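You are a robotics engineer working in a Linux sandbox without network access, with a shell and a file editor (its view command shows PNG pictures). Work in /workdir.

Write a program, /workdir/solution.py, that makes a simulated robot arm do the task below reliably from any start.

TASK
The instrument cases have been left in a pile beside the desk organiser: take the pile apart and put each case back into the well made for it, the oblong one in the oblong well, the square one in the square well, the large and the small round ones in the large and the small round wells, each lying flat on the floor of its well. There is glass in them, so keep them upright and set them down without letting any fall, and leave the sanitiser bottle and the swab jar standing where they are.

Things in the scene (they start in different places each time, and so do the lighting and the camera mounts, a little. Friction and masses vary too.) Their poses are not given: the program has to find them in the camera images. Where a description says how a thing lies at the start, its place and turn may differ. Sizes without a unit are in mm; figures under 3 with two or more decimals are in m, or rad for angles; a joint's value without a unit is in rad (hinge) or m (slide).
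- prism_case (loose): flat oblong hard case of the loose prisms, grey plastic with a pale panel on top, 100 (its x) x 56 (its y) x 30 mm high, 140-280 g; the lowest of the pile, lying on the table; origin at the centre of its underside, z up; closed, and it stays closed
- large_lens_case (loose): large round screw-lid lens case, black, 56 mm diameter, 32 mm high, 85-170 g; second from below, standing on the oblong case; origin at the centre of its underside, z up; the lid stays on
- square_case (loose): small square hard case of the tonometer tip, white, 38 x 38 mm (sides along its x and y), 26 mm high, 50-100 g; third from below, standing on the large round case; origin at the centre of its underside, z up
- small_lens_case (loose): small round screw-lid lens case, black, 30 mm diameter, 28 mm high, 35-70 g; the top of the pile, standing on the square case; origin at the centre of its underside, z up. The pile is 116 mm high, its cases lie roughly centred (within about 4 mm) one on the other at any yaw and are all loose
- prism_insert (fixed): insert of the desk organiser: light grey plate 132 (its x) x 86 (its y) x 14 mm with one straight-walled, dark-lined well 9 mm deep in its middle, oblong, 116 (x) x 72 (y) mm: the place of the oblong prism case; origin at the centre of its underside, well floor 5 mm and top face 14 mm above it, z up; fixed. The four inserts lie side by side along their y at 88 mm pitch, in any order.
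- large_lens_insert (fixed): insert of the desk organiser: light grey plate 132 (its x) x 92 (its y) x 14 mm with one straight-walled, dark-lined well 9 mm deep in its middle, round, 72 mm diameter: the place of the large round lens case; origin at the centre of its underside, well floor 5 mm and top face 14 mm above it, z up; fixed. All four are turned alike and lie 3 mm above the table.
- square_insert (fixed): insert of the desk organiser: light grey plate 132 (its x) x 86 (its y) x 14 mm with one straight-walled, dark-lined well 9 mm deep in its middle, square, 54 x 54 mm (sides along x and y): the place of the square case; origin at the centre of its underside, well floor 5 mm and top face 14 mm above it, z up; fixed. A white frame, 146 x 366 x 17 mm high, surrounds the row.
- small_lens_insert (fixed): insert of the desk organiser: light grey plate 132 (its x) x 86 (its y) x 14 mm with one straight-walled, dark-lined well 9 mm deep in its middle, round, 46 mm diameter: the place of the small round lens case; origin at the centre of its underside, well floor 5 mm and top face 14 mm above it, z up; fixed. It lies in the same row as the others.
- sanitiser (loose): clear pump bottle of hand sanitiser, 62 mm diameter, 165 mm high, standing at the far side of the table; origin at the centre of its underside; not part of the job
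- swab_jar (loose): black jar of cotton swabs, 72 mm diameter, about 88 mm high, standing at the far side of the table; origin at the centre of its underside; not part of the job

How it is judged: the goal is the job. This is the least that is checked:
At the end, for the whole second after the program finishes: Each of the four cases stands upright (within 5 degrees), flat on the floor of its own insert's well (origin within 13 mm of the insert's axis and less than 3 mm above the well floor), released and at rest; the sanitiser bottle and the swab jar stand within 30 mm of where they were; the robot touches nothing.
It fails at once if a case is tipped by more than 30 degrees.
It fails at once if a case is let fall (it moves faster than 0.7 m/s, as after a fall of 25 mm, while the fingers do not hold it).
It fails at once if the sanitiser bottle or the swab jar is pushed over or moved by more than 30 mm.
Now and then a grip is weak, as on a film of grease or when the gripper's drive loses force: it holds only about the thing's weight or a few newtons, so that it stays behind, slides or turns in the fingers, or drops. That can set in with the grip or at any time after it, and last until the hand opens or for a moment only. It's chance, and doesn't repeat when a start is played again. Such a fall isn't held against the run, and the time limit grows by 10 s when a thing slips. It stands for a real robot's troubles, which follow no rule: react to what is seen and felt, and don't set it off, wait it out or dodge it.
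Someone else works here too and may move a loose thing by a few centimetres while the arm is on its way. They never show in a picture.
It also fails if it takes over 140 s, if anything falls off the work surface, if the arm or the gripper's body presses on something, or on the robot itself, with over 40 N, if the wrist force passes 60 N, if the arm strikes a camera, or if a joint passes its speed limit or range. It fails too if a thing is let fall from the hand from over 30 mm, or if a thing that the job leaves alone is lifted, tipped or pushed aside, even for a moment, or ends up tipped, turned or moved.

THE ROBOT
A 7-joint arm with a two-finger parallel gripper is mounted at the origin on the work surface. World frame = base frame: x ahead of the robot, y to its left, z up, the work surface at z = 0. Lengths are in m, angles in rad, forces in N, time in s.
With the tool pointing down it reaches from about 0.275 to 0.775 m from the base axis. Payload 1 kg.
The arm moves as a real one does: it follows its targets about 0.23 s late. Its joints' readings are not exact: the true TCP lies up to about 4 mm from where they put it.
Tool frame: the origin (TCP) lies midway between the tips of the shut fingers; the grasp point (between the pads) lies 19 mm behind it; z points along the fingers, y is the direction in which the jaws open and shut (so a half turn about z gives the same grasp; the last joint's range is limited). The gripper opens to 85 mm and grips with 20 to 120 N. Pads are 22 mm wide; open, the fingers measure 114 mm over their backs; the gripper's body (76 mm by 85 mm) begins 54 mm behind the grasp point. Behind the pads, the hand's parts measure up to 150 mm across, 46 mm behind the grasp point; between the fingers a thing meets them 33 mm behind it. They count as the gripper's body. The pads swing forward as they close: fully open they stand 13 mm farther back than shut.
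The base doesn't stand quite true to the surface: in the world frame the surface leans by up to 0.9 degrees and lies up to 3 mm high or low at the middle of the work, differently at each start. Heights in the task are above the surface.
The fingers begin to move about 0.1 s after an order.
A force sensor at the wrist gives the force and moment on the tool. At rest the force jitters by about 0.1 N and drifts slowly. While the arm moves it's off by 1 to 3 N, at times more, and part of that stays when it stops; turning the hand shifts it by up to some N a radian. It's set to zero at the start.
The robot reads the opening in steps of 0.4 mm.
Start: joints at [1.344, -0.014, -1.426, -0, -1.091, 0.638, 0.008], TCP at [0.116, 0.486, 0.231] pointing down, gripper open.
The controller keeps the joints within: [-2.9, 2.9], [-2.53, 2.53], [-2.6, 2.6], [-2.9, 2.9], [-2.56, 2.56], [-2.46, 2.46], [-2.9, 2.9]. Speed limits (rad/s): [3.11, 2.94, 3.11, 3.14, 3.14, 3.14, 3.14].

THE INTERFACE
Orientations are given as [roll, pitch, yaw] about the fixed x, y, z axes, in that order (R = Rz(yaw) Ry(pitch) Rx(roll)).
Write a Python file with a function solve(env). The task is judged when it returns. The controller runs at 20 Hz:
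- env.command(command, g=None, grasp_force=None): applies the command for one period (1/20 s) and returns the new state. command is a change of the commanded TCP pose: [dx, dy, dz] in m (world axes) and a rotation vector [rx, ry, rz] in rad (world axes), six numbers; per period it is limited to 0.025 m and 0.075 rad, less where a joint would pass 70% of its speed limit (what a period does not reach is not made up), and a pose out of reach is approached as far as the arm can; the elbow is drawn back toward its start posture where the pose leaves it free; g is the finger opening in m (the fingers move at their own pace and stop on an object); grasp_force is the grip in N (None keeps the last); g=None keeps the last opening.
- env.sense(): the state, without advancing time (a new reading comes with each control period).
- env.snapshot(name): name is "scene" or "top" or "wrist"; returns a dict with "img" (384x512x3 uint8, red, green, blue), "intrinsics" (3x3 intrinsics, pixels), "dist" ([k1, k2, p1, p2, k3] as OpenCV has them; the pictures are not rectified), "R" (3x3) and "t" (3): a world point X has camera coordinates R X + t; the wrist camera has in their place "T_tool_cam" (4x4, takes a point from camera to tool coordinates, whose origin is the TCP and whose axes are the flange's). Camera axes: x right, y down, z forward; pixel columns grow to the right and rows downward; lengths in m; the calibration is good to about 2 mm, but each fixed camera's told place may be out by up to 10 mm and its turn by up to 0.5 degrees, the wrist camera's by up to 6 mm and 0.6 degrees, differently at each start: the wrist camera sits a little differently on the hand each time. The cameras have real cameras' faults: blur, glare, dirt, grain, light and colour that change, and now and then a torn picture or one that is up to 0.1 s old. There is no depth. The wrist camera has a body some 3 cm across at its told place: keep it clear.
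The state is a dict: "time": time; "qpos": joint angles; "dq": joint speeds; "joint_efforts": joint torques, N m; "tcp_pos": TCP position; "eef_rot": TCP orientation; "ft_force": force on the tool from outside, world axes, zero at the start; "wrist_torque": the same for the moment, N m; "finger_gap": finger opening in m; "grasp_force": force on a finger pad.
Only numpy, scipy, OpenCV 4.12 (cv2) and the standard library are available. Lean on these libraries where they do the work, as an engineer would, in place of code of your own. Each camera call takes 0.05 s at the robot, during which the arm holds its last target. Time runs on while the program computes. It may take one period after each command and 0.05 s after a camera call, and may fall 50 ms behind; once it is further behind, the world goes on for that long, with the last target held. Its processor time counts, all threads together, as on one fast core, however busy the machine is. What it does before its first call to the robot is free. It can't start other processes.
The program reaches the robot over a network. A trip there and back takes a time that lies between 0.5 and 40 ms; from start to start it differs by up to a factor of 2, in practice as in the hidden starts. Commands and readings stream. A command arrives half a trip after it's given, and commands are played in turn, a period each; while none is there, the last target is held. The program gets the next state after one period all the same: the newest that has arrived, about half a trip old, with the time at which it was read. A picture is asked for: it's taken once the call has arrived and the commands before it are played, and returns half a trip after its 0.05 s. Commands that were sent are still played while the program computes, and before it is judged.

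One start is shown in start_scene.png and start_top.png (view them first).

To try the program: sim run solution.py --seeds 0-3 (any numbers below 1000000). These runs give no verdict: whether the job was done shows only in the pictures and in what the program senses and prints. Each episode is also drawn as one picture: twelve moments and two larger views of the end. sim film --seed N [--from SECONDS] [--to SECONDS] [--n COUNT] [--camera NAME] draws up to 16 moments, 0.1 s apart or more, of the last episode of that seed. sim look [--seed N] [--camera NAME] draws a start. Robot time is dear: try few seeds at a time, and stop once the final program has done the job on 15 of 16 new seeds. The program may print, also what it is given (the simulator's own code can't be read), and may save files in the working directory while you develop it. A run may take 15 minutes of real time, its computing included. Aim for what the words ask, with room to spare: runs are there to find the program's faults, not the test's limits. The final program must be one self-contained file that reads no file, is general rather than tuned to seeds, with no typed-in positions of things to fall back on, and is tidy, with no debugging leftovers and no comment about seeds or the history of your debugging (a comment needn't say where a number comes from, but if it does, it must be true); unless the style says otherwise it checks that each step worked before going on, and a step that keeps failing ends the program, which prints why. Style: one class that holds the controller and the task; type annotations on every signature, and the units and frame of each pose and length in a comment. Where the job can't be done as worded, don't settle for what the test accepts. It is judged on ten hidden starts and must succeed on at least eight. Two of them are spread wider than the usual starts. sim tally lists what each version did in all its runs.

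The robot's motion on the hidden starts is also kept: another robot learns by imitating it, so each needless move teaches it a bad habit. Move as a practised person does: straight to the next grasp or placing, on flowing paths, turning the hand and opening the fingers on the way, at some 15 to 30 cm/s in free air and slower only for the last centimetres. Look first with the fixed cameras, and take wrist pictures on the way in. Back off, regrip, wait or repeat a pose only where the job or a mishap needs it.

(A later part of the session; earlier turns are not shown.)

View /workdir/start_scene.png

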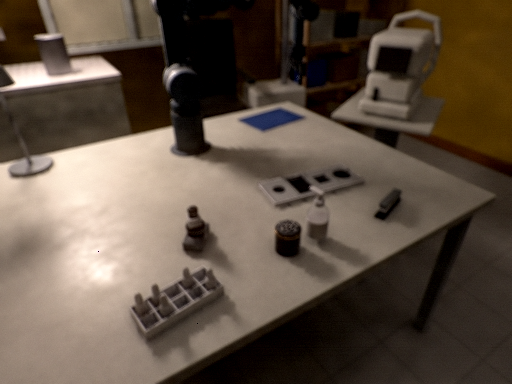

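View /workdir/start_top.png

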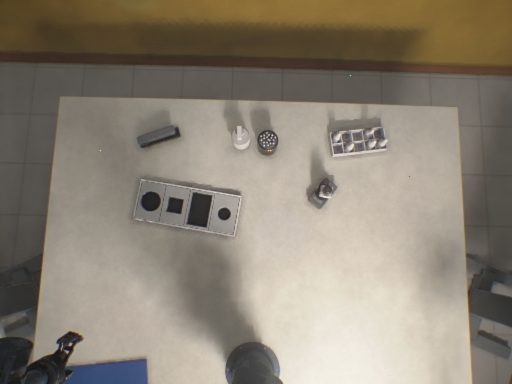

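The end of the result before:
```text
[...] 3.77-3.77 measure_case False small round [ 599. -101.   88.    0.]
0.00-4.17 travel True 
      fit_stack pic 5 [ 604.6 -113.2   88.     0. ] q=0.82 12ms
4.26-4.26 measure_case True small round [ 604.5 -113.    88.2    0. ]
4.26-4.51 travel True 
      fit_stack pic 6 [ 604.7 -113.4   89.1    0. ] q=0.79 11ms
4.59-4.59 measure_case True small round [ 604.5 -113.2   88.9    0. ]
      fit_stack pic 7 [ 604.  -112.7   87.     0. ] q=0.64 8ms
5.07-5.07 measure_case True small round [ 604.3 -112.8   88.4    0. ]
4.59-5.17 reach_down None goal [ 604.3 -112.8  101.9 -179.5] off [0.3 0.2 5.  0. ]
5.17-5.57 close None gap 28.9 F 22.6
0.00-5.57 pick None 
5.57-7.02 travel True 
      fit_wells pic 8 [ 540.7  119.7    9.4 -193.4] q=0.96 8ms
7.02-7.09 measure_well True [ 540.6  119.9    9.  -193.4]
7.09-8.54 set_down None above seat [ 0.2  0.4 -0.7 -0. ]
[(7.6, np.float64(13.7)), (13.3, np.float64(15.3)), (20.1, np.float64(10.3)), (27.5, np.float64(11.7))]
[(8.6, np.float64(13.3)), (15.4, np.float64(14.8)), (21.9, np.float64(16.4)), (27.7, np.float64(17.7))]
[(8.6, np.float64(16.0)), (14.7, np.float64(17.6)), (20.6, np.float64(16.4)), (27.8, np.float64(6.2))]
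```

```bash
cd /workdir && cat solution.py | sed -n 1,520p
```

```bash
cd /workdir && cat solution.py | sed -n 520,1000p
```

```text
"""Take the pile of instrument cases apart and put each case into its well in the desk organiser.

The overhead camera gives the layout. On each way in, the wrist camera measures the case or the well
by fitting its edges, and each case is set down by touch.

Lengths are in m, angles in rad, forces in N and times in s. Unless a comment says otherwise, points are in
the world (base) frame, and a pose is [x, y, z, yaw] in that frame: of a thing, the centre of its underside;
of the hand, the TCP with the tool pointing down, yaw being the heading of the tool's x axis.
"""
from __future__ import annotations

from types import SimpleNamespace
from typing import Any, Callable

import cv2
import numpy as np
from scipy.ndimage import gaussian_filter1d, maximum_filter
from scipy.optimize import linear_sum_assignment
from scipy.spatial.transform import Rotation

Array = np.ndarray
Shape = SimpleNamespace  # an upright box or cylinder, see box() and cylinder()
View = SimpleNamespace  # a picture with its camera's calibration, see make_view()
Looks = dict[str, list[Shape]]  # outlines by the name of the case, see LOOKS
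Solid = tuple[Shape, Array]  # a shape and its pose
# Points on edges (n x 3, m), the edges' directions there (n x 3, unit) and tones (n). The tone is 1 if the left
# side, seen from above, is the paler, -1 if it is the darker, and 0 if that is not known.
Edges = tuple[Array, Array, Array]


def box(length: float, width: float, height: float, tone: int = 0) -> Shape:
    """Sizes in m along the shape's own x, y, z. Tone: -1 darker than its surroundings, 1 paler, 0 either."""
    return Shape(half=np.array([length, width]) / 2, height=height, tone=tone, round=False,
                 symmetry=np.pi / 2 if length == width else np.pi)


def cylinder(diameter: float, height: float, tone: int = 0) -> Shape:
    """Sizes in m; tone as for box()."""
    return Shape(half=np.array([diameter, diameter]) / 2, height=height, tone=tone, round=True, symmetry=0.0)


# The things; sizes in m. The cases are listed from the bottom of the pile to its top.
CASES = {"oblong": box(0.100, 0.056, 0.030), "large round": cylinder(0.056, 0.032),
         "square": box(0.038, 0.038, 0.026), "small round": cylinder(0.030, 0.028)}
# How they show in pictures: the outline of the lid, then the marks on it (a panel, or the two edges of a ring).
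LOOKS = {"oblong": [box(0.098, 0.055, 0.030, -1), box(0.070, 0.034, 0.0, 1)],
         "large round": [cylinder(0.053, 0.032, -1), cylinder(0.0425, 0.0, 1), cylinder(0.037, 0.0, -1)],
         "square": [box(0.0365, 0.0365, 0.026, 1)],
         "small round": [cylinder(0.028, 0.028, -1), cylinder(0.0235, 0.0, 1), cylinder(0.0192, 0.0, -1)]}
LOOKS_IN_WELL = dict(LOOKS, oblong=[box(0.098, 0.055, 0.030, 1), LOOKS["oblong"][1]])
WELL_DEPTH = 0.009
WELLS = {"oblong": box(0.116, 0.072, WELL_DEPTH, -1), "large round": cylinder(0.072, WELL_DEPTH, -1),
         "square": box(0.054, 0.054, WELL_DEPTH, -1), "small round": cylinder(0.046, WELL_DEPTH, -1)}
ORGANISER = box(0.146, 0.366, 0.017)
WELL_FLOOR = ORGANISER.height - WELL_DEPTH  # m above the table
SLOTS = 0.088 * (np.arange(4) - 1.5)  # m, the wells' places along the organiser's y
JAR = cylinder(0.072, 0.088, -1)
BOTTLE = cylinder(0.062, 0.165)
BOTTLE_SHOULDER = 0.115  # m above the table
PUMP_HEAD = box(0.044, 0.013, 0.0, 1)

# The hand; sizes in m along the tool's x, y, z.
MAX_OPENING = 0.085
PAD = box(0.0205, 0.007, 0.0375)  # as its rounded edges show in a picture
FINGER_PARTS = ((box(0.022, 0.008, 0.010), 0.004, 0.000),  # shape, its middle outside the pad's face and
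                (box(0.026, 0.016, 0.030), 0.008, 0.010),  # its underside above the tip
                (box(0.038, 0.040, 0.050), 0.012, 0.038))
PALM, PALM_HEIGHT = box(0.038, 0.085, 0.030), 0.085  # the height is above the TCP
CAMERA_BODY = cylinder(0.036, 0.036)
HAND_RADIUS = 0.070  # m, of the fingers and a held case about the tool axis
FINGER_LINK, FINGER_PIVOT = 0.0575, 0.0055  # m, radius and sideways offset of the arc on which a pad swings
# The corners and the middles of the sides of a part's footprint, in units of its half sizes.
RIM = np.array([[x, y] for x in (-1, 0, 1) for y in (-1, 0, 1) if x or y])

# Motion and touch.
PERIOD = 0.05  # s
EXPOSURE = 0.05  # s from the moment of a picture to the state that follows it
CRUISE_SPEED, ENTRY_SPEED, TOUCH_SPEED = 0.29, 0.065, 0.012  # m/s
SPEED_UP, SLOW_DOWN = 0.7, 0.45  # m/s^2
PATH_STEP, CORNER_LENGTH = 0.001, 0.012  # m
TURN_LENGTH = 0.23  # m of path that a radian of hand turn counts as
WRIST_RANGE = 2.7  # rad, of the hand's yaw from the arm's heading
INNER_REACH, OUTER_REACH = 0.33, 0.775  # m from the base axis
GRIP_FORCE, TOUCH_FORCE, BUMP_FORCE = 22.0, 3.0, 8.0  # N
JAW_ROOM = 0.024  # m by which the fingers open wider than the case they approach
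TRIES = 5

# Vision.
WORKSPACE = np.array([[0.20, -0.62], [0.92, 0.62]])  # m, the corners of the area that is searched
# Least merit (an outline's score times the share of its edges found) for a case to count as seen: on the pile,
# and on its own, where other things may resemble it.
MIN_MERIT_PILED = 0.17
MIN_MERIT = {"oblong": 0.2, "large round": 0.13, "square": 0.25, "small round": 0.13}
# The directions in which edges are told apart (unit vectors in the xy plane).
DIRECTIONS = np.array([[np.cos(a), np.sin(a)] for a in np.arange(24) * np.pi / 12], np.float32)


# ---------------------------------------------------------------------------------------------- geometry

def turn(yaw: float) -> Array:
    """Matrix of a rotation about z."""
    cos, sin = np.cos(yaw), np.sin(yaw)
    return np.array([[cos, -sin, 0.0], [sin, cos, 0.0], [0.0, 0.0, 1.0]])


def wrap(angle: float, period: float = 2 * np.pi) -> float:
    """The angle nearest to zero that differs from the given one by whole periods."""
    return (angle + period / 2) % period - period / 2


def shifted(pose: Array, x: float = 0.0, y: float = 0.0, z: float = 0.0) -> Array:
    """The pose moved along its own axes (m)."""
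    return pose + np.append(turn(pose[3]) @ [x, y, z], 0.0)


def tip_setback(opening: float) -> float:
    """How far (m) the finger tips stand behind the TCP at an opening (m)."""
    return float(np.sqrt(FINGER_LINK ** 2 - FINGER_PIVOT ** 2)
                 - np.sqrt(FINGER_LINK ** 2 - (opening / 2 - FINGER_PIVOT) ** 2))


def footprint_distance(solid: Solid, points: Array) -> Array:
    """Horizontal distance (m) of points (... x 2 or more) from the solid's footprint, negative inside it."""
    shape, pose = solid
    local = (points[..., :2] - pose[:2]) @ turn(pose[3])[:2, :2]
    if shape.round:
        return np.hypot(local[..., 0], local[..., 1]) - shape.half[0]
    return np.maximum(np.abs(local[..., 0]) - shape.half[0], np.abs(local[..., 1]) - shape.half[1])


def gripper_solids(hand: Array, opening: float) -> list[Solid]:
    """The fingers and the palm for a hand pose and an opening (m)."""
    tip = tip_setback(opening)
    return [(shape, shifted(hand, 0.0, side * (opening / 2 + middle), tip + height))
            for shape, middle, height in FINGER_PARTS for side in (-1, 1)] + [(PALM, shifted(hand, z=PALM_HEIGHT))]


def rounded(path: Array) -> Array:
    """A path (rows that begin with a hand pose) with its corners rounded and its rows PATH_STEP apart."""
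    def evenly(rows: Array) -> Array:
        steps = np.linalg.norm(np.diff(rows[:, :4], axis=0) * [1, 1, 1, TURN_LENGTH], axis=1)
        lengths = np.r_[0.0, np.cumsum(steps + 1e-9)]
        places = np.linspace(0, lengths[-1], int(lengths[-1] / PATH_STEP) + 2)
        return np.array([np.interp(places, lengths, column) for column in rows.T]).T

    width = int(CORNER_LENGTH / PATH_STEP)
    padded = np.pad(evenly(path), ((4 * width, 4 * width), (0, 0)), "reflect", reflect_type="odd")
    return evenly(gaussian_filter1d(padded, width, axis=0)[4 * width:-4 * width])


def outline(shape: Shape, spacing: float) -> tuple[Array, Array]:
    """Points about `spacing` (m) apart round the underside and their outward normals, in the shape's frame."""
    if shape.round:
        angles = np.linspace(0, 2 * np.pi, int(2 * np.pi * shape.half[0] / spacing), endpoint=False)
        normals = np.c_[np.cos(angles), np.sin(angles), np.zeros_like(angles)]
        return shape.half[0] * normals, normals
    points, normals = [], []
    for side in range(4):
        normal, along, _ = turn(side * np.pi / 2).T
        reach, length = shape.half[side % 2], 2 * shape.half[1 - side % 2]
        count = max(int(length / spacing), 1)
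        points.append(reach * normal + np.outer(((np.arange(count) + 0.5) / count - 0.5) * length, along))
        normals.append(np.tile(normal, (count, 1)))
    return np.vstack(points), np.vstack(normals)


# ------------------------------------------------------------------------------------------------ vision

def make_view(shot: dict[str, Any], rotation: Array, eye: Array) -> View:
    """A snapshot taken from `eye` (m); `rotation` takes world directions to camera directions."""
    grey = cv2.cvtColor(shot["img"], cv2.COLOR_RGB2GRAY).astype(np.float32)
    return View(grey=grey, intrinsics=shot["intrinsics"], dist=shot["dist"], rotation=rotation, eye=eye)


def project(view: View, points: Array) -> Array:
    """Pixels (... x 2) of points (... x 3, m). Written out because cv2.projectPoints is slow on whole grids."""
    camera = cv2.transform((points - view.eye).reshape(1, -1, 3), view.rotation).reshape(points.shape)
    depth = np.maximum(camera[..., 2], 1e-3)
    x, y = camera[..., 0] / depth, camera[..., 1] / depth
    if view.dist.any():
        k1, k2, p1, p2, k3 = view.dist
        r2 = x * x + y * y
        radial = 1 + r2 * (k1 + r2 * (k2 + r2 * k3))
        x, y = (x * radial + 2 * p1 * x * y + p2 * (r2 + 2 * x * x),
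                y * radial + 2 * p2 * x * y + p1 * (r2 + 2 * y * y))
    (fx, _, cx), (_, fy, cy), _ = view.intrinsics
    return np.stack([fx * x + cx, fy * y + cy], axis=-1)


def sample(view: View, pixels: Array) -> Array:
    """Grey values at pixels (rows x columns x 2)."""
    return cv2.remap(view.grey, pixels.astype(np.float32), None, cv2.INTER_LINEAR, borderMode=cv2.BORDER_REPLICATE)


def in_sight(view: View, points: Array, blockers: list[Solid]) -> Array:
    """Which points (n x 3, m) lie in the picture and behind none of the blockers."""
    pixels = project(view, points)
    seen = np.all((pixels > 6) & (pixels < np.array(view.grey.shape[::-1]) - 7), axis=1)
    rays = view.eye - points
    for shape, pose in blockers:
        heights = pose[2] + shape.height * np.linspace(0, 1, 5)[:, None]
        share = (heights - points[:, 2]) / rays[:, 2]
        inside = footprint_distance((shape, pose), points + share[..., None] * rays) < 0.0015
        seen &= ~np.any(inside & (share > -1e-3) & (share < 1), axis=0)
    return seen


def make_grid(low: Array, high: Array, cell: float) -> Array:
    """Places (rows x columns x 2, m) `cell` apart between two corners; x grows with the row, y with the column."""
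    return np.stack(np.meshgrid(*(np.arange(a, b, cell) for a, b in zip(low, high)), indexing="ij"), axis=-1)


def best_cell(scores: Array) -> tuple[int, ...]:
    """Index of the highest score."""
    return np.unravel_index(np.argmax(scores), scores.shape)


def along_directions(x: Array, y: Array) -> Array:
    """The components of a field of vectors along each of the DIRECTIONS."""
    return np.array([cv2.addWeighted(x, dx, y, dy, 0, dtype=cv2.CV_32F) for dx, dy in DIRECTIONS.tolist()])


def edge_responses(view: View, grid: Array, height: float) -> Array:
    """On the plane z = `height` (m): how clearly (0 to 1) there is an edge that darkens in each of the DIRECTIONS."""
    plan = sample(view, project(view, np.dstack([grid, np.full(grid.shape[:2], height)])))
    slopes = -np.array(np.gradient(cv2.GaussianBlur(np.log(plan + 20), (0, 0), 0.7)))
    steepness = np.hypot(*slopes) + 1e-9
    noise = 3 * np.median(steepness[::3, ::3]) + 0.015
    strength = steepness / np.hypot(cv2.dilate(steepness, np.ones((3, 3))), noise)
    return strength * np.square(np.square(np.maximum(along_directions(*(slopes / steepness)), 0)))


def match_outlines(view: View, shapes: list[Shape], top: float, grid: Array,
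                   walls: bool = False) -> tuple[Array, Array]:
    """For each place of the grid: how well (0 to 1) concentric outlines at z = `top` (m) fit, and at which yaw.

    With `walls`, the first shape's bottom edge counts as much as its top edge on the sides that face the camera.
    """
    outer, cell = shapes[0], grid[1, 0, 0] - grid[0, 0, 0]
    border = int(np.hypot(*outer.half) / cell) + 2
    wide = make_grid(grid[0, 0] - border * cell, grid[-1, -1] + (border + 0.5) * cell, cell)
    layers = [edge_responses(view, wide, top)] * len(shapes)
    if walls:
        facing = outer.tone * along_directions(*cv2.split(view.eye[:2] - wide)) > 0
        layers[0] = np.where(facing, (layers[0] + edge_responses(view, wide, top - outer.height)) / 2, layers[0])
    yaws = np.linspace(0, outer.symmetry, int(outer.symmetry * outer.half.max() / cell / 2) + 1, endpoint=False)
    rows, columns = grid.shape[:2]
    scores = np.zeros((len(yaws), rows, columns), np.float32)
    count = 0
    for shape, responses in zip(shapes, layers):
        points, normals = outline(shape, max(1.5 * cell, outer.half.sum() / 12))
        count += len(points)
        for score, yaw in zip(scores, yaws):
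            cells = np.rint((points @ turn(yaw).T)[:, :2] / cell).astype(int) + border
            for tone in [shape.tone] if shape.tone else [-1, 1]:
                nearest = np.argmax(tone * (normals @ turn(yaw).T)[:, :2] @ DIRECTIONS.T, axis=1)
                for (row, column), direction in zip(cells.tolist(), nearest.tolist()):
                    score += responses[direction, row:row + rows, column:column + columns]
    return scores.max(axis=0) / count, yaws[scores.argmax(axis=0)]


def match_stack(view: View, looks: Looks, base: float, grid: Array,
                allowed: Array | bool = True) -> tuple[dict[str, Array], float]:
    """Rough poses and mean score of cases stacked in the given order on a surface at z = `base` (m)."""
    slack = int(round(0.005 / (grid[1, 0, 0] - grid[0, 0, 0])))  # cells by which a case may lie off centre
    undersides = base + np.cumsum([0.0] + [CASES[name].height for name in looks])
    layers = [match_outlines(view, shapes if top == undersides[-1] else shapes[:1], top, grid, not shapes[0].round)
              for shapes, top in zip(looks.values(), undersides[1:])]
    total = allowed * np.mean([0.9 * maximum_filter(scores, 2 * slack + 1) + 0.1 * scores for scores, _ in layers], 0)
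    window = tuple(slice(max(index - slack - 1, 0), index + slack + 2) for index in best_cell(total))
    poses = {}
    for name, underside, (scores, yaws) in zip(looks, undersides, layers):
        cell = best_cell(scores[window])
        poses[name] = np.array([*grid[window][cell], underside, yaws[window][cell]])
    return poses, float(total.max())


def match_organiser(view: View, grid: Array) -> tuple[Array, dict[str, float], float]:
    """Rough pose of the organiser, each well's place (m) along its y, and the worst well's score."""
    cell = grid[1, 0, 0] - grid[0, 0, 0]
    rows, columns = grid.shape[:2]
    border = int(SLOTS[-1] / cell) + 1
    wells = np.array([np.pad(maximum_filter(match_outlines(view, [well], ORGANISER.height, grid)[0], 2), border)
                      for well in WELLS.values()])
    candidates = []
    for yaw in np.arange(-np.pi / 2, np.pi / 2, 0.04):
        offsets = np.rint(np.outer(SLOTS, turn(yaw)[:2, 1]) / cell).astype(int) + border
        by_slot = np.array([wells[:, row:row + rows, column:column + columns] for row, column in offsets])
        row, column = best_cell(by_slot.max(axis=0).sum(axis=0))
        table = by_slot[:, :, row, column].T
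        kinds, slots = linear_sum_assignment(table, maximize=True)
        candidates.append((table[kinds, slots], np.array([*grid[row, column], 0.0, yaw]), slots))
    scores, pose, slots = max(candidates, key=lambda candidate: candidate[0].sum())
    return pose, dict(zip(WELLS, SLOTS[slots])), float(scores.min())


def match_parts(view: View, parts: list[tuple[Shape, float, int]], grid: Array, allowed: Array) -> Array:
    """Pose of a thing on the table made of outlines, each with its height (m) and the cells it may be off by."""
    total = sum(maximum_filter(match_outlines(view, [shape], height, grid)[0], 2 * slack + 1)
                for shape, height, slack in parts)
    clutter = cv2.GaussianBlur(total, (0, 0), 12)
    return np.array([*grid[best_cell((total - clutter) * allowed)], 0.0, 0.0])


def joined(parts: list[Edges]) -> Edges:
    """Several sets of edges as one."""
    points, tangents, tones = (np.concatenate(arrays) for arrays in zip(*parts))
    return points, tangents, tones


def ring_of_edges(view: View, shape: Shape, pose: Array, spacing: float, blockers: list[Solid],
                  bottom: bool = False) -> Edges:
    """What is in sight of a shape's outline at a pose; of a `bottom` edge, only the sides that face the camera."""
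    points, normals = (part @ turn(pose[3]).T for part in outline(shape, spacing))
    points += pose[:3]
    rays = view.eye - points
    seen = in_sight(view, points, blockers) & (not bottom or np.sum(normals * rays, axis=1) > 0.1 * rays[:, 2])
    return points[seen], np.cross([0, 0, 1], normals[seen]), np.full(seen.sum(), shape.tone)


def case_edges(view: View, shapes: list[Shape], pose: Array, blockers: list[Solid]) -> Edges:
    """The edges of a case that are in sight: its lid's outline and marks, and the bottom edge of a box."""
    lid = shifted(pose, z=shapes[0].height)
    parts = [ring_of_edges(view, shape, lid, 0.003, blockers) for shape in shapes]
    if not shapes[0].round:
        parts.append(ring_of_edges(view, shapes[0], pose, 0.003, blockers, bottom=True))
    return joined(parts)


def pad_edges(opening: float) -> Edges:
    """The pads' edges that the wrist camera sees against the background, in the tool frame."""
    front, tip = PAD.half[0], -tip_setback(opening)
    points, tangents = [], []
    for side in (-1, 1):
        inner, outer = side * opening / 2, side * (opening / 2 + 2 * PAD.half[1])
        for start, end, count in (([front, inner, tip], [front, outer, tip], 8),
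                                  ([front, inner, tip], [-front, inner, tip], 12),
                                  ([-front, inner, tip], [-front, inner, tip - 0.020], 10),
                                  ([front, outer, tip], [front, outer, tip - 0.010], 6)):
            along = np.subtract(end, start)
            points.append(start + np.outer(np.linspace(0.15, 0.85, count), along))
            tangents.append(np.tile(along / np.linalg.norm(along), (count, 1)))
    return np.vstack(points), np.vstack(tangents), np.zeros(sum(map(len, points)))


def edge_normals(view: View, edges: Edges) -> Array:
    """Unit normals (n x 2) of the edges in the picture, pointing to their left."""
    points, tangents, _ = edges
    along = project(view, points + 1e-4 * tangents) - project(view, points)
    return along[:, ::-1] * [1, -1] / np.linalg.norm(along, axis=1, keepdims=True)


def best_shift(view: View, edges: Edges, shifts: Array) -> Array:
    """The one of the shifts (n x 3, m) that puts the edges on the most contrast."""
    normals = edge_normals(view, edges)
    pixels = project(view, edges[0] + shifts[:, None])
    contrast = np.abs(np.log((sample(view, pixels + normals) + 20) / (sample(view, pixels - normals) + 20)))
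    return shifts[np.argmax(np.sqrt(contrast).sum(axis=1))]


def rigid_motions(points: Array, centre: Array) -> Array:
    """How points (n x 3) move per unit shift along x, y, z and turn about x, y, z through `centre`: 6 x n x 3."""
    shifts = np.broadcast_to(np.eye(3)[:, None], (3, *points.shape))
    return np.concatenate([shifts, np.cross(np.eye(3)[:, None], points - centre)])


def fit_edges(view: View, edges: Edges, motions: Array, spread: Array,
              reaches: tuple[float, ...]) -> tuple[Array, Array]:
    """Lay model edges onto the picture's edges by small motions (k x n x 3) of expected size `spread` (k).

    Each round looks as far to either side as its entry in `reaches` (pixels). Returns the amount of each
    motion and which of the points found an edge.
    """
    normals = edge_normals(view, edges)
    amounts = np.zeros(len(motions))
    index = np.arange(len(normals))
    for reach in reaches:
        points = edges[0] + np.tensordot(amounts, motions, 1)
        pixels = project(view, points)
        jacobian = np.sum((project(view, points + 1e-5 * motions) - pixels) * normals, axis=2).T / 1e-5
        steps = np.arange(-reach - 1.5, reach + 1.6, 0.5)
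        across = pixels[:, None] + steps[:, None] * normals[:, None]
        sideways = 0.7 * normals[:, None, ::-1] * [1, -1]
        profile = (sample(view, across - sideways) + sample(view, across + sideways)) / 2
        rise = profile[:, 4:] - profile[:, :-4]
        contrast = np.where(edges[2][:, None], np.maximum(edges[2][:, None] * rise, 0), np.abs(rise))
        before, middle, after = contrast[:, :-2], contrast[:, 1:-1], contrast[:, 2:]
        merit = np.sqrt(middle) * ((middle >= before) & (middle > after)) * np.exp(-np.square(steps[3:-3] / reach))
        peak = (index, merit.argmax(axis=1))
        curvature = np.minimum(before[peak] - 2 * middle[peak] + after[peak], -1e-3)
        offsets = steps[3:-3][peak[1]] + np.clip(0.25 * (before[peak] - after[peak]) / curvature, -0.25, 0.25)
        trust = (merit[peak] > 0) * middle[peak] ** 2 / (middle[peak] ** 2 + 9.0 ** 2)
        change = np.zeros_like(amounts)
        for _ in range(4):
            weights = trust / (1 + np.square((offsets - jacobian @ change) / (0.3 * reach)))
            change = np.linalg.solve((jacobian.T * weights) @ jacobian + np.diag(spread ** -2.0),
                                     jacobian.T @ (weights * offsets) - amounts / spread ** 2)
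        amounts += change
    return amounts, (trust > 0.25) & (np.abs(offsets - jacobian @ change) < 1.0)


def fit_stack(view: View, looks: Looks, poses: dict[str, Array]) -> tuple[dict[str, Array], float]:
    """Refined poses of stacked cases, which share one error in height, and the share of the top one's edges found."""
    solids = [(CASES[name], pose) for name, pose in poses.items()]
    parts = [case_edges(view, looks[name], pose, solids[level + 1:] + view.gripper)
             for level, (name, pose) in enumerate(poses.items())]
    if len(parts[-1][0]) < 0.45 * sum(len(outline(shape, 0.003)[0]) for shape in looks[list(poses)[-1]]):
        return poses, 0.0
    edges = joined(parts)
    points = edges[0]
    levels = np.repeat(np.arange(len(parts)), [len(part[0]) for part in parts])
    motions = [np.tile([0.0, 0.0, 1.0], (1, len(points), 1))]
    motions += [rigid_motions(points, pose[:3])[[0, 1, 5]] * (levels == level)[:, None]
                for level, (_, pose) in enumerate(solids)]
    spread = np.array([0.004] + [0.004, 0.004, 0.1] * len(solids))
    amounts, found = fit_edges(view, edges, np.concatenate(motions), spread, (3.0, 2.0, 1.5))
    refined = {name: pose + [x, y, amounts[0], 0.0 if CASES[name].round else yaw]
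               for (name, pose), (x, y, yaw) in zip(poses.items(), amounts[1:].reshape(-1, 3))}
    return refined, float(found[levels == levels[-1]].mean())


def fit_wells(view: View, wells: list[Solid], centre: Array, blockers: list[Solid],
              radius: float) -> tuple[Array, float]:
    """The point `centre` (pose) of the organiser after fitting its wells, and the share of their edges found.

    They are looked for within `radius` (m) of where they are expected.
    """
    points, *rest = joined([ring_of_edges(view, shape, shifted(pose, z=WELL_DEPTH), 0.005, blockers)
                            for shape, pose in wells])
    if len(points) < 50:
        return centre, 0.0
    steps = np.arange(-radius, radius + 1e-6, 0.002)
    rough = best_shift(view, (points, *rest), np.array([[x, y, 0.0] for x in steps for y in steps]))
    spread = np.array([0.02, 0.02, 0.01, 0.01, 0.01, 0.05])
    amounts, found = fit_edges(view, (points + rough, *rest), rigid_motions(points, centre[:3]), spread,
                               (5.0, 3.0, 2.0, 1.5))
    return centre + amounts[[0, 1, 2, 5]] + np.append(rough, 0.0), float(found.mean())


def fit_mount(shot: dict[str, Any], opening: float) -> tuple[Array, float]:
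    """The wrist camera's true place (m, tool frame), from where it sees the pads, and the share of edges found."""
    mount = shot["T_tool_cam"]
    view = make_view(shot, mount[:3, :3].T, mount[:3, 3])
    view.grey = shot["img"].max(axis=2).astype(np.float32)
    points, *rest = pad_edges(opening)
    rough = best_shift(view, (points, *rest), np.mgrid[-8:9, -8:9, -6:7:2].reshape(3, -1).T * 0.001)
    fine, found = fit_edges(view, (points + rough, *rest), rigid_motions(points, np.zeros(3))[:3],
                            np.full(3, 0.004), (2.0, 1.5))
    return view.eye - rough - fine, float(found.mean())


def fuse(pose: Array, doubt: Array, seen: Array, view: View) -> tuple[Array, Array]:
    """Kalman update of a pose and the covariance (3 x 3, m^2) of its position with a wrist camera measurement.

    A picture is least sure along the line of sight. An old one shows things displaced along the hand's
    velocity; a surprise that this does not explain is taken to be real.
    """
    ray, surprise = seen[:3] - view.eye, seen[:3] - pose[:3]
    may_be_old = surprise @ view.velocity > 0
    drift = max(0.002, np.linalg.norm(surprise[:2]) - may_be_old * 0.1 * np.linalg.norm(view.velocity[:2]))
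    doubt = doubt + np.diag([drift, drift, 0.0008]) ** 2
    noise = (0.005 ** 2 * (ray @ ray) * np.eye(3) + 0.008 ** 2 * np.outer(ray, ray)
             + (0.04 if may_be_old else 0.015) ** 2 * np.outer(view.velocity, view.velocity))
    gain = doubt @ np.linalg.inv(doubt + noise)
    return np.append(pose[:3] + gain @ surprise, seen[3]), doubt - gain @ doubt


# -------------------------------------------------------------------------------------------- the robot

class CaseSorter:
    """The controller, what it knows of the scene, and the task."""

    def __init__(self, env: Any) -> None:
        self.env = env
        self.state: dict[str, Any] = env.sense()
        self.target = np.append(self.state["tcp_pos"], self.state["eef_rot"][2])  # commanded hand pose
        self.opening = MAX_OPENING  # m, commanded
        self.camera = np.zeros(3)  # m, the wrist camera's place in the tool frame
        self.organiser = np.zeros(4)  # pose
        self.organiser_doubt = np.diag([0.012, 0.012, 0.005]) ** 2  # m^2, covariance of its position
        self.slots: dict[str, float] = {}  # m, each well's place along the organiser's y
        self.cases: dict[str, Array] = {}  # poses
        self.doubts = {name: np.diag([0.012, 0.012, 0.004]) ** 2 for name in CASES}  # m^2, as above
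        self.table = 0.0  # m, z of the table at the pile
        self.pile = list(CASES)  # the cases that are still piled as they were found, from below
        self.bystanders: list[Solid] = []
        self.held: str | None = None
        self.hold = np.zeros(3)  # m, see hand_from(), for the held case
        self.held_gap = 0.0  # m, the opening read on gripping it

    # --- the task

    def run(self) -> None:
        """Put every case into its well, top one first, and see that they are all still there at the end."""
        self.survey()
        pending = list(reversed(CASES))
        for _ in range(TRIES):
            for name in pending:
                self.put_away(name)
            pending = self.inspect()
            if not pending:
                print("All four cases are in their wells.")
                return
        raise RuntimeError(f"these cases do not stay in their wells: {', '.join(pending)}")

    def put_away(self, name: str) -> None:
        """Bring one case into its well, looking for it anew after each mishap."""
        for _ in range(TRIES):
            trouble = self.pick(name) or self.place(name)
            if not trouble:
                return
            print(f"{self.state['time']:.1f} s, {name} case: {trouble}.")
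            self.find(name)
        raise RuntimeError(f"the {name} case is still not in its well after {TRIES} tries")

    def pick(self, name: str) -> str | None:
        """Go to the case, measuring it on the way, and grip it. Returns what went wrong, if anything."""
        shape = CASES[name]
        width = 2 * shape.half[1]
        planned = self.choose_grasp(name)
```

```text
        planned = self.choose_grasp(name)
        height = planned[2] - self.cases[name][2]
        self.doubts[name] = self.doubts[name] + np.diag([0.005, 0.005, 0.001]) ** 2

        def grasp() -> Array:
            pose = self.cases[name]
            twist = 0.0 if shape.round else wrap(pose[3] - planned[3], shape.symmetry)
            return np.array([*pose[:2], pose[2] + height, planned[3] + twist])

        for _ in range(TRIES):
            self.travel(lambda: shifted(grasp(), z=shape.height - height + 0.008), name, width + JAW_ROOM,
                        lambda: self.measure_case(name, self.wrist_view()))
            expected = grasp()
            if not any(self.measure_case(name, self.wrist_view()) for _ in range(2)):
                return "it is not seen standing upright where it was"
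            if np.linalg.norm((grasp() - expected) * [1, 1, 0, shape.half[0]]) < 0.008:
                break
        else:
            return "it is seen in a new place each time"

        trouble = self.reach_down(name, grasp)
        if trouble:
            return trouble
        self.close()
        gap = self.state["finger_gap"]
        if abs(gap - width) > 0.005 or not self.grip_is_firm():
            trouble = f"the grip is bad ({1000 * gap:.0f} mm, {self.state['grasp_force']:.0f} N)"
            self.release(width + JAW_ROOM)
            return trouble
        self.held, self.held_gap = name, gap
        self.hold = self.hand_from(name) * [1, 0, 1]
        if name in self.pile:
            self.pile.remove(name)
        return None

    def place(self, name: str) -> str | None:
        """Carry the held case to its well, set it down and let go. Returns what went wrong, if anything."""
        shape = CASES[name]
        planned = self.choose_placing(name)

        def seat() -> Array:
            twist = 0.0 if shape.round else wrap(self.organiser[3] - planned, shape.symmetry)
            return shifted(np.append(self.well(name)[:3], planned + twist), *self.hold)

        for _ in range(TRIES):
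            lifted_from = self.target
            if not self.travel(lambda: shifted(seat(), z=0.020), name, 0.0, lambda: self.measure_well(name)):
                return self.put_back(lifted_from, "the grip gave way")
            if not any(self.measure_well(name) for _ in range(3)):
                return self.put_back(lifted_from, "its well cannot be made out")
            self.set_down(seat(), self.well(name)[2] + WELL_DEPTH - tip_setback(self.held_gap))
            if not self.held:
                return "it slipped from the fingers"
            stands_high = self.hand()[2] - seat()[2] > WELL_DEPTH / 2
            on_rim = stands_high and self.measure_case(name, self.wrist_view()) and self.well_margin(name) < 0.003
            if not on_rim:
                break
            self.hold[:2] = self.hand_from(name)[:2]  # allow for how it now lies in the hand
        self.release(self.held_gap + 0.014)
        self.cases[name][2], self.doubts[name] = self.well(name)[2], np.eye(3) * 0.004 ** 2
        if self.measure_case(name, self.wrist_view()) and not self.is_seated(name):
            return "it does not stand on the floor of its well"
        return None  # if the picture was unclear, inspect() decides

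    def put_back(self, grasp: Array, trouble: str) -> str:
        """Return a case that is still in the fingers to the hand pose it was lifted from. Returns the trouble."""
        if self.held and np.linalg.norm((grasp - self.target)[:2]) > 0.01:
            self.travel(lambda: shifted(grasp, z=0.020), self.held, 0.0)
        self.set_down(grasp, grasp[2] - 0.004)
        if not self.held:
            return "it slipped from the fingers"
        self.release(self.held_gap + JAW_ROOM)
        return trouble

    def inspect(self) -> list[str]:
        """Withdraw to above the organiser and return the cases that are not in their wells."""
        lookout = np.array([*(self.organiser[:2] + self.target[:2]) / 2, self.organiser[2] + 0.13, self.target[3]])
        self.travel(lambda: lookout, None, self.opening, stop=True)
        doubtful = list(reversed(CASES))
        for _ in range(2):
            view = self.wrist_view()
            doubtful = [name for name in doubtful if not (self.measure_case(name, view) and self.is_seated(name))]
            if not doubtful:
                break
        for name in doubtful:
            self.find(name)
        return [name for name in doubtful if not self.is_seated(name)]

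    # --- the scene

    def well(self, name: str) -> Array:
        """Pose of the floor of a case's well."""
        return shifted(self.organiser, 0.0, self.slots[name], WELL_FLOOR)

    def well_margin(self, name: str) -> float:
        """The least room (m) between the case, as last seen, and the wall of its well; negative if it overlaps."""
        pose = self.cases[name]
        rim = outline(CASES[name], 0.004)[0] @ turn(pose[3]).T + pose[:3]
        return -float(footprint_distance((WELLS[name], self.well(name)), rim).max())

    def is_seated(self, name: str) -> bool:
        """Whether the case, as last seen, stands within its well and down on the floor."""
        return bool(self.well_margin(name) > -0.001 and self.cases[name][2] - self.well(name)[2] < 0.007)

    def hand_from(self, name: str) -> Array:
        """The TCP (m) as seen from a case's origin, along the axes of the hand's pose."""
        return (self.hand() - self.cases[name])[:3] @ turn(self.target[3])

    def obstacles(self, besides: str | None) -> list[Solid]:
        """Everything known on the table but one case."""
        cases = [(CASES[name], pose) for name, pose in self.cases.items() if name != besides]
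        return cases + self.bystanders + [(ORGANISER, self.organiser)]

    def survey(self) -> None:
        """Calibrate the wrist camera on the pads, and find the things with the overhead camera."""
        for _ in range(TRIES):
            self.camera, support = fit_mount(self.env.snapshot("wrist"), self.state["finger_gap"])
            if support > 0.5:
                break
        else:
            raise RuntimeError("the wrist camera does not show the finger pads")
        for _ in range(TRIES):
            shots = [self.env.snapshot("top") for _ in range(2)]
            shot = dict(shots[0], img=cv2.addWeighted(shots[0]["img"], 0.5, shots[1]["img"], 0.5, 0))
            view = make_view(shot, shot["R"], -shot["R"].T @ shot["t"])
            self.organiser, self.slots, well_score = match_organiser(view, make_grid(*WORKSPACE, 0.004))
            wells = [(WELLS[name], self.well(name)) for name in WELLS]
            self.organiser = fit_wells(view, wells, self.organiser, [], 0.0)[0] * [1, 1, 0, 1]
            grid = make_grid(*WORKSPACE, 0.003)
            free = footprint_distance((ORGANISER, self.organiser), grid) > 0.015
            lids = {name: LOOKS[name][:1] for name in CASES}
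            in_reach = np.linalg.norm(grid, axis=2) < OUTER_REACH
            self.cases, pile_score = match_stack(view, lids, 0.0, grid, free & in_reach)
            if well_score > 0.4 and pile_score > 0.36:
                break
        else:
            raise RuntimeError("the overhead camera does not show the organiser and the pile")
        free &= footprint_distance((CASES["oblong"], self.cases["oblong"]), grid) > 0.025
        far = slice(2 * len(grid) // 3, None)  # the jar and the bottle stand at the far side of the table
        grid, free = grid[far], free[far]
        jar = match_parts(view, [(JAR, JAR.height, 1), (JAR, 0.0, 1)], grid, free)
        free &= footprint_distance((JAR, jar), grid) > 0.025
        bottle = match_parts(view, [(PUMP_HEAD, BOTTLE.height, 4), (BOTTLE, BOTTLE_SHOULDER, 1), (BOTTLE, 0.0, 1)],
                             grid, free)
        self.bystanders = [(JAR, jar), (BOTTLE, bottle)]

    def wrist_view(self) -> View:
        """A wrist picture, with the hand's velocity (m/s) and the gripper's solids at its moment."""
        before = self.env.sense()
        shot = self.env.snapshot("wrist")
        self.state = after = self.env.sense()
        span = max(after["time"] - before["time"], EXPOSURE)
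        velocity = (after["tcp_pos"] - before["tcp_pos"]) / span
        first, last = Rotation.from_euler("xyz", [before["eef_rot"], after["eef_rot"]])
        tool = (Rotation.from_rotvec((first * last.inv()).as_rotvec() * EXPOSURE / span) * last).as_matrix()
        tcp = after["tcp_pos"] - EXPOSURE * velocity
        view = make_view(shot, (tool @ shot["T_tool_cam"][:3, :3]).T, tcp + tool @ self.camera)
        view.velocity = velocity
        view.gripper = gripper_solids(np.append(tcp, np.arctan2(tool[1, 0], tool[0, 0])), after["finger_gap"])
        return view

    def measure_case(self, name: str, view: View, radius: float = 0.055) -> bool:
        """Look for the case near its known place; if it is on the pile, for the pile within `radius` (m)."""
        piled, centre = name in self.pile, self.cases[name][:2]
        sunk = not piled and footprint_distance((WELLS[name], self.well(name)), centre) < 0
        looks = {each: (LOOKS_IN_WELL if sunk else LOOKS)[each] for each in (self.pile if piled else [name])}
        radius, cell = (radius, 0.0015) if piled else (0.016 if sunk else 0.03, 0.001)
        base = self.cases[next(iter(looks))][2]
        rough, score = match_stack(view, looks, base, make_grid(centre - radius, centre + radius, cell))
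        poses, support = fit_stack(view, looks, rough)
        if score * support < (MIN_MERIT_PILED if piled else MIN_MERIT[name]):
            return False
        for each, pose in poses.items():
            self.cases[each], self.doubts[each] = fuse(self.cases[each], self.doubts[each], pose, view)
        if piled:
            self.table = self.cases[self.pile[0]][2]
        return True

    def measure_well(self, name: str) -> bool:
        """Fit the wells in a wrist picture, taking the case's own well as the anchor. Returns whether they fit."""
        view = self.wrist_view()
        blockers = view.gripper + [(CASES[each], pose) for each, pose in self.cases.items()]
        wells = [(WELLS[each], self.well(each)) for each in WELLS]
        radius = 0.003 + 2 * np.sqrt(self.organiser_doubt.diagonal().max())
        seen, support = fit_wells(view, wells, self.well(name), blockers, radius)
        if support < 0.6:
            return False
        floor, self.organiser_doubt = fuse(self.well(name), self.organiser_doubt, seen, view)
        self.organiser = shifted(floor, 0.0, -self.slots[name], -WELL_FLOOR)
        return True

    def find(self, name: str) -> None:
        """Look from above, and ever more widely, for a case that may have gone astray."""
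        centre = self.cases[name][:2].copy()
        best = (0.0, self.cases[name])
        for height, radius in ((0.05, 0.07), (0.12, 0.14), (0.18, 0.22)):
            lookout = np.array([*centre, self.safe_height(centre, name) + height, self.target[3]])
            lookout = shifted(lookout, x=-radius / 3)
            self.travel(lambda: lookout, None, 2 * CASES[name].half[1] + JAW_ROOM, stop=True)
            view = self.wrist_view()
            if name in self.pile and self.measure_case(name, view, radius):
                return
            sightings = self.search(name, view, make_grid(centre - radius, centre + radius, 0.0015))
            best = max([best, *sightings], key=lambda sighting: sighting[0])
            if best[0] > 1.3 * MIN_MERIT[name]:
                break
        if best[0] < MIN_MERIT[name]:
            raise RuntimeError(f"the {name} case is nowhere to be seen standing upright")
        self.cases[name], self.doubts[name] = best[1], np.eye(3) * 0.003 ** 2
        self.pile = [each for each in self.pile if each != name]

    def search(self, name: str, view: View, grid: Array) -> list[tuple[float, Array]]:
        """Merit and pose of the case's best likeness within the grid, for each surface that it may stand on."""
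        off_organiser = footprint_distance((ORGANISER, self.organiser), grid)
        off_wells = np.min([footprint_distance((WELLS[each], self.well(each)), grid) for each in WELLS], axis=0)
        surfaces = [(self.table, off_organiser > 0, LOOKS),
                    (self.organiser[2] + ORGANISER.height, off_organiser < 0.01, LOOKS),
                    (self.organiser[2] + WELL_FLOOR, off_wells < 0, LOOKS_IN_WELL)]
        surfaces += [(pose[2] + CASES[other].height, footprint_distance((CASES[other], pose), grid) < 0.005, LOOKS)
                     for other, pose in self.cases.items() if other != name]
        sightings = []
        for base, allowed, looks in surfaces:
            if allowed.any():
                rough, score = match_stack(view, {name: looks[name]}, base, grid, allowed)
                poses, support = fit_stack(view, looks, rough)
                sightings.append((score * support, poses[name]))
        return sightings

    # --- choosing grasps and paths

    def hand_yaws(self, shape: Shape, pose: Array) -> Array:
        """The hand yaws within the wrist's range at which the pads lie along the sides of a case at this pose."""
        step, yaw = (np.pi / 8, self.organiser[3]) if shape.round else (shape.symmetry, pose[3])
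        yaws = wrap(yaw, step) + step * np.arange(-12, 13)
        return yaws[np.abs(yaws - np.arctan2(pose[1], pose[0])) < WRIST_RANGE]

    def crowding(self, hand: Array, name: str) -> float:
        """A cost, comparable to radians of turn, for the open hand and its camera coming close to other things."""
        camera = shifted(hand, self.camera[0], -self.camera[1], -self.camera[2] - CAMERA_BODY.height / 2)
        parts = gripper_solids(hand, 2 * CASES[name].half[1] + JAW_ROOM) + [(CAMERA_BODY, camera)]
        points = np.vstack([(RIM * shape.half) @ turn(pose[3]).T[:2] + pose[:3] for shape, pose in parts])
        cost = 0.0
        for shape, pose in self.obstacles(name):
            low = points[points[:, 2] < pose[2] + shape.height + 0.002]
            wanted = 0.020 if shape is JAR or shape is BOTTLE else 0.004
            cost += max(0.0, wanted - footprint_distance((shape, pose), low).min(initial=1.0)) / 0.002
        return cost

    def choose_placing(self, name: str) -> float:
        """The hand yaw at the held case's well with little turning and room for the hand."""
        well = self.well(name)

        def cost(yaw: float) -> float:
            hand = np.array([*well[:2], well[2] + self.hold[2], yaw])
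            return abs(yaw - self.target[3]) + 0.3 * abs(yaw - well[3]) + self.crowding(hand, name)

        return min(self.hand_yaws(CASES[name], well), key=cost)

    def choose_grasp(self, name: str) -> Array:
        """The hand pose at the case with little turning before and after it and room for the fingers."""
        shape, pose = CASES[name], self.cases[name]
        low = pose[2] + shape.height / 2 - tip_setback(2 * shape.half[1])
        options = []
        for yaw in self.hand_yaws(shape, pose):
            cost = 0.3 * abs(yaw - self.target[3]) + abs(yaw - self.organiser[3])
            for raised in (0.0, 0.005):
                hand = np.array([*pose[:2], low + raised, yaw])
                options.append((cost + 200 * raised + self.crowding(hand, name), hand))
        return min(options, key=lambda option: option[0])[1]

    def safe_height(self, places: Array, besides: str | None) -> Array:
        """The lowest z (m) at which the finger tips or a held case pass safely over places (... x 2 or more)."""
        heights = [np.where(footprint_distance((shape, pose), places) < HAND_RADIUS, pose[2] + shape.height, self.table)
                   for shape, pose in self.obstacles(besides)]
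        return np.max(heights, axis=0) + 0.012

    def plan(self, goal: Array, name: str | None, stop: bool) -> Array:
        """A path straight up out of the surroundings, over in a low arc and straight down to the goal.

        Its rows, PATH_STEP apart, hold a hand pose and how far (0 to 1) that has crossed over.
        """
        hang = self.hold[2] if self.held else 0.0
        start, end = self.target.copy(), goal.copy()
        distance = np.linalg.norm(end[:2] - start[:2])
        near = distance < 0.06
        start[2] = max(start[2], self.safe_height(start, None) + 0.008, self.safe_height(start, self.held) + hang)
        end[2] = max(end[2] + (0.0 if stop or near else 0.03), self.safe_height(end, name) + hang)

        u = np.linspace(0, 1, 80)
        bezier = np.c_[(1 - u) ** 3, 3 * u * (1 - u) ** 2, 3 * u ** 2 * (1 - u), u ** 3]
        across = bezier[:, 2] + bezier[:, 3]
        arc = start + np.outer(across, end - start)
        radii = np.linalg.norm(arc[:, :2], axis=1)
        bulge = max(0.0, min(INNER_REACH, radii[0], radii[-1]) - radii.min()) * 4 * across * (1 - across)
        arc[:, :2] *= (1 + bulge / radii)[:, None]
        floor = self.safe_height(arc, self.held) + hang
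        swing = 0.0 if stop else min(0.15 * distance, 0.015 if self.held else 0.035)
        for top in np.arange(min(start[2], end[2]), 0.3, 0.01):
            arc[:, 2] = bezier @ [start[2], max(start[2], top), max(end[2] + swing, top), end[2]]
            if near or np.all(arc[:, 2] > floor - 0.003):
                break
        return rounded(np.c_[np.vstack([self.target, arc, goal]), np.r_[0.0, across, 1.0]])

    # --- motion

    def hand(self) -> Array:
        """The hand pose as read."""
        return np.append(self.state["tcp_pos"], self.target[3] + wrap(self.state["eef_rot"][2] - self.target[3]))

    def grip_is_firm(self) -> bool:
        """Whether the pads press about as hard as they were told to."""
        return bool(self.state["grasp_force"] > GRIP_FORCE / 2)

    def step(self, pose: Array) -> None:
        """Command a hand pose for one period, and keep track of the held case."""
        change = pose - self.target
        change /= max(1.0, np.linalg.norm(change[:3]) / 0.024, abs(change[3]) / 0.072)
        self.state = self.env.command([*change[:3], 0.0, 0.0, change[3]], self.opening, GRIP_FORCE)
        self.target = self.target + change
        if self.held and self.state["finger_gap"] < self.held_gap - 0.006:
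            self.held = None
        elif self.held:
            self.cases[self.held] = shifted(self.hand(), *-self.hold)

    def travel(self, goal: Callable[[], Array], name: str | None, opening: float,
               look: Callable[[], bool] | None = None, stop: bool = False) -> bool:
        """Fly to a hand pose that may change on the way, arriving downward and under way unless told to `stop`.

        `name` is the case that is fetched or carried, `opening` (m) is set once the fingers are clear, and
        `look` is called on the way in until it succeeds. Returns False, early, if a held case is lost or if its
        grip gives way while it is still being lifted.
        """
        planned, carrying = goal(), self.held
        path = self.plan(planned, name, stop)
        left = PATH_STEP * (len(path) - 1)
        looks = [distance for distance in (0.14, 0.08) if look and distance < left - 0.04]
        end_speed = 0.01 if stop else ENTRY_SPEED
        speed, correction = 0.0, np.zeros(4)
        while left > 0:
            speed = min(speed + SPEED_UP * PERIOD, CRUISE_SPEED, np.sqrt(end_speed ** 2 + 2 * SLOW_DOWN * left))
            left = max(left - speed * PERIOD, 0.0)
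            *pose, share = path[-1 - round(left / PATH_STEP)]
            if share > 0.02:
                self.opening = opening
            correction += 0.25 * (goal() - planned - correction)
            self.step(pose + share * correction)
            if carrying and not self.held:
                return False
            if carrying and share < 0.02 and not self.grip_is_firm():
                self.settle()
                return False
            if looks and left <= looks[0]:
                behind_hand = (goal() - self.hand())[:3] @ turn(self.hand()[3])[:, 0] < -0.05
                looks = [] if not behind_hand and look() else looks[1:]
        if stop:
            self.settle()
        return True

    def settle(self) -> None:
        """Hold the target until the arm has caught up with it."""
        for _ in range(12):
            if np.linalg.norm(self.hand()[:3] - self.target[:3]) < 0.003:
                return
            self.step(self.target)

    def sink(self, goal: Array, speed: float) -> None:
        """One period of closing in on the goal's x, y and yaw and, once nearly over it, going down at `speed` (m/s)."""
        aside = np.linalg.norm((goal - self.target)[:2])
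        pose = self.target + (goal - self.target) * min(0.4, 0.004 / max(aside, 1e-6))
        pose[2] = self.target[2] - (speed * PERIOD if aside < 0.005 else 0.0)
        self.step(pose)

    def reach_down(self, name: str, grasp: Callable[[], Array]) -> str | None:
        """Lower the open fingers round a case to a hand pose, with a last look while the arm catches up.

        Returns what went wrong, if anything.
        """
        goal, free_force, looked = grasp(), self.state["ft_force"][2], False
        for _ in range(60):
            left = self.target[2] - goal[2]
            self.sink(goal, min(ENTRY_SPEED, np.sqrt(2 * SLOW_DOWN * abs(left)), left / PERIOD))
            if self.state["ft_force"][2] - free_force > BUMP_FORCE:
                self.step(shifted(self.hand(), z=0.005))
                return "the fingers met something on the way down"
            if not looked and self.target[2] - goal[2] < 1e-6:
                looked = True
                self.measure_case(name, self.wrist_view())
                miss = np.linalg.norm((grasp() - goal)[:2])
                if miss > 0.010:
                    return "it is not between the fingers"
                if miss > 0.003:
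                    goal[:2] = grasp()[:2]
            if looked and self.hand()[2] - goal[2] < 0.005 and np.linalg.norm((self.hand() - goal)[:2]) < 0.002:
                return None
        return "the arm cannot get to it"

    def set_down(self, seat: Array, lowest: float) -> None:
        """Lower the held case towards the hand pose `seat` until it is felt to stand, or is lost.

        A case that touches early may hang askew, so it is then pressed somewhat harder, which levels it.
        One in a weak grip slides without being felt, so the TCP goes no lower than z = `lowest` (m).
        """
        forces = [self.state["ft_force"][2]]
        touched = False
        for _ in range(70):
            if not self.held or self.hand()[2] < lowest + 0.0018:
                return
            speed = np.clip(0.0 if touched else 2.6 * (self.target[2] - seat[2]), TOUCH_SPEED, ENTRY_SPEED)
            self.sink(seat, min(speed, (self.target[2] - lowest) / PERIOD))
            push = self.state["ft_force"][2] - np.median(forces[-12:])
            touched = push > TOUCH_FORCE
            if push > (TOUCH_FORCE if self.hand()[2] - seat[2] < WELL_DEPTH / 2 else BUMP_FORCE):
                self.step(np.array([*self.target[:2], self.hand()[2], self.target[3]]))
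                return
            if not touched:
                forces.append(self.state["ft_force"][2])

    def close(self) -> None:
        """Shut the fingers and wait until they stand still."""
        self.opening = 0.0
        for count in range(25):
            gap = self.state["finger_gap"]
            self.step(self.target)
            if count > 3 and gap - self.state["finger_gap"] < 0.0005:
                return

    def release(self, opening: float) -> None:
        """Open the fingers to `opening` (m); should they jam against something, ease them off it."""
        self.held, self.opening = None, min(opening, MAX_OPENING)
        shut = self.state["finger_gap"]
        for count in range(25):
            gap = self.state["finger_gap"]
            self.step(self.target)
            if self.state["finger_gap"] > self.opening - 0.005:
                return
            if count > 5 and self.state["finger_gap"] - gap < 0.0005:
                break
        self.opening = (shut + self.state["finger_gap"]) / 2


def solve(env: Any) -> None:
    """Do the task, or print why it cannot be done."""
    cv2.setNumThreads(1)
    try:
        CaseSorter(env).run()
    except RuntimeError as reason:
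        print(f"Stopped: {reason}.")
```

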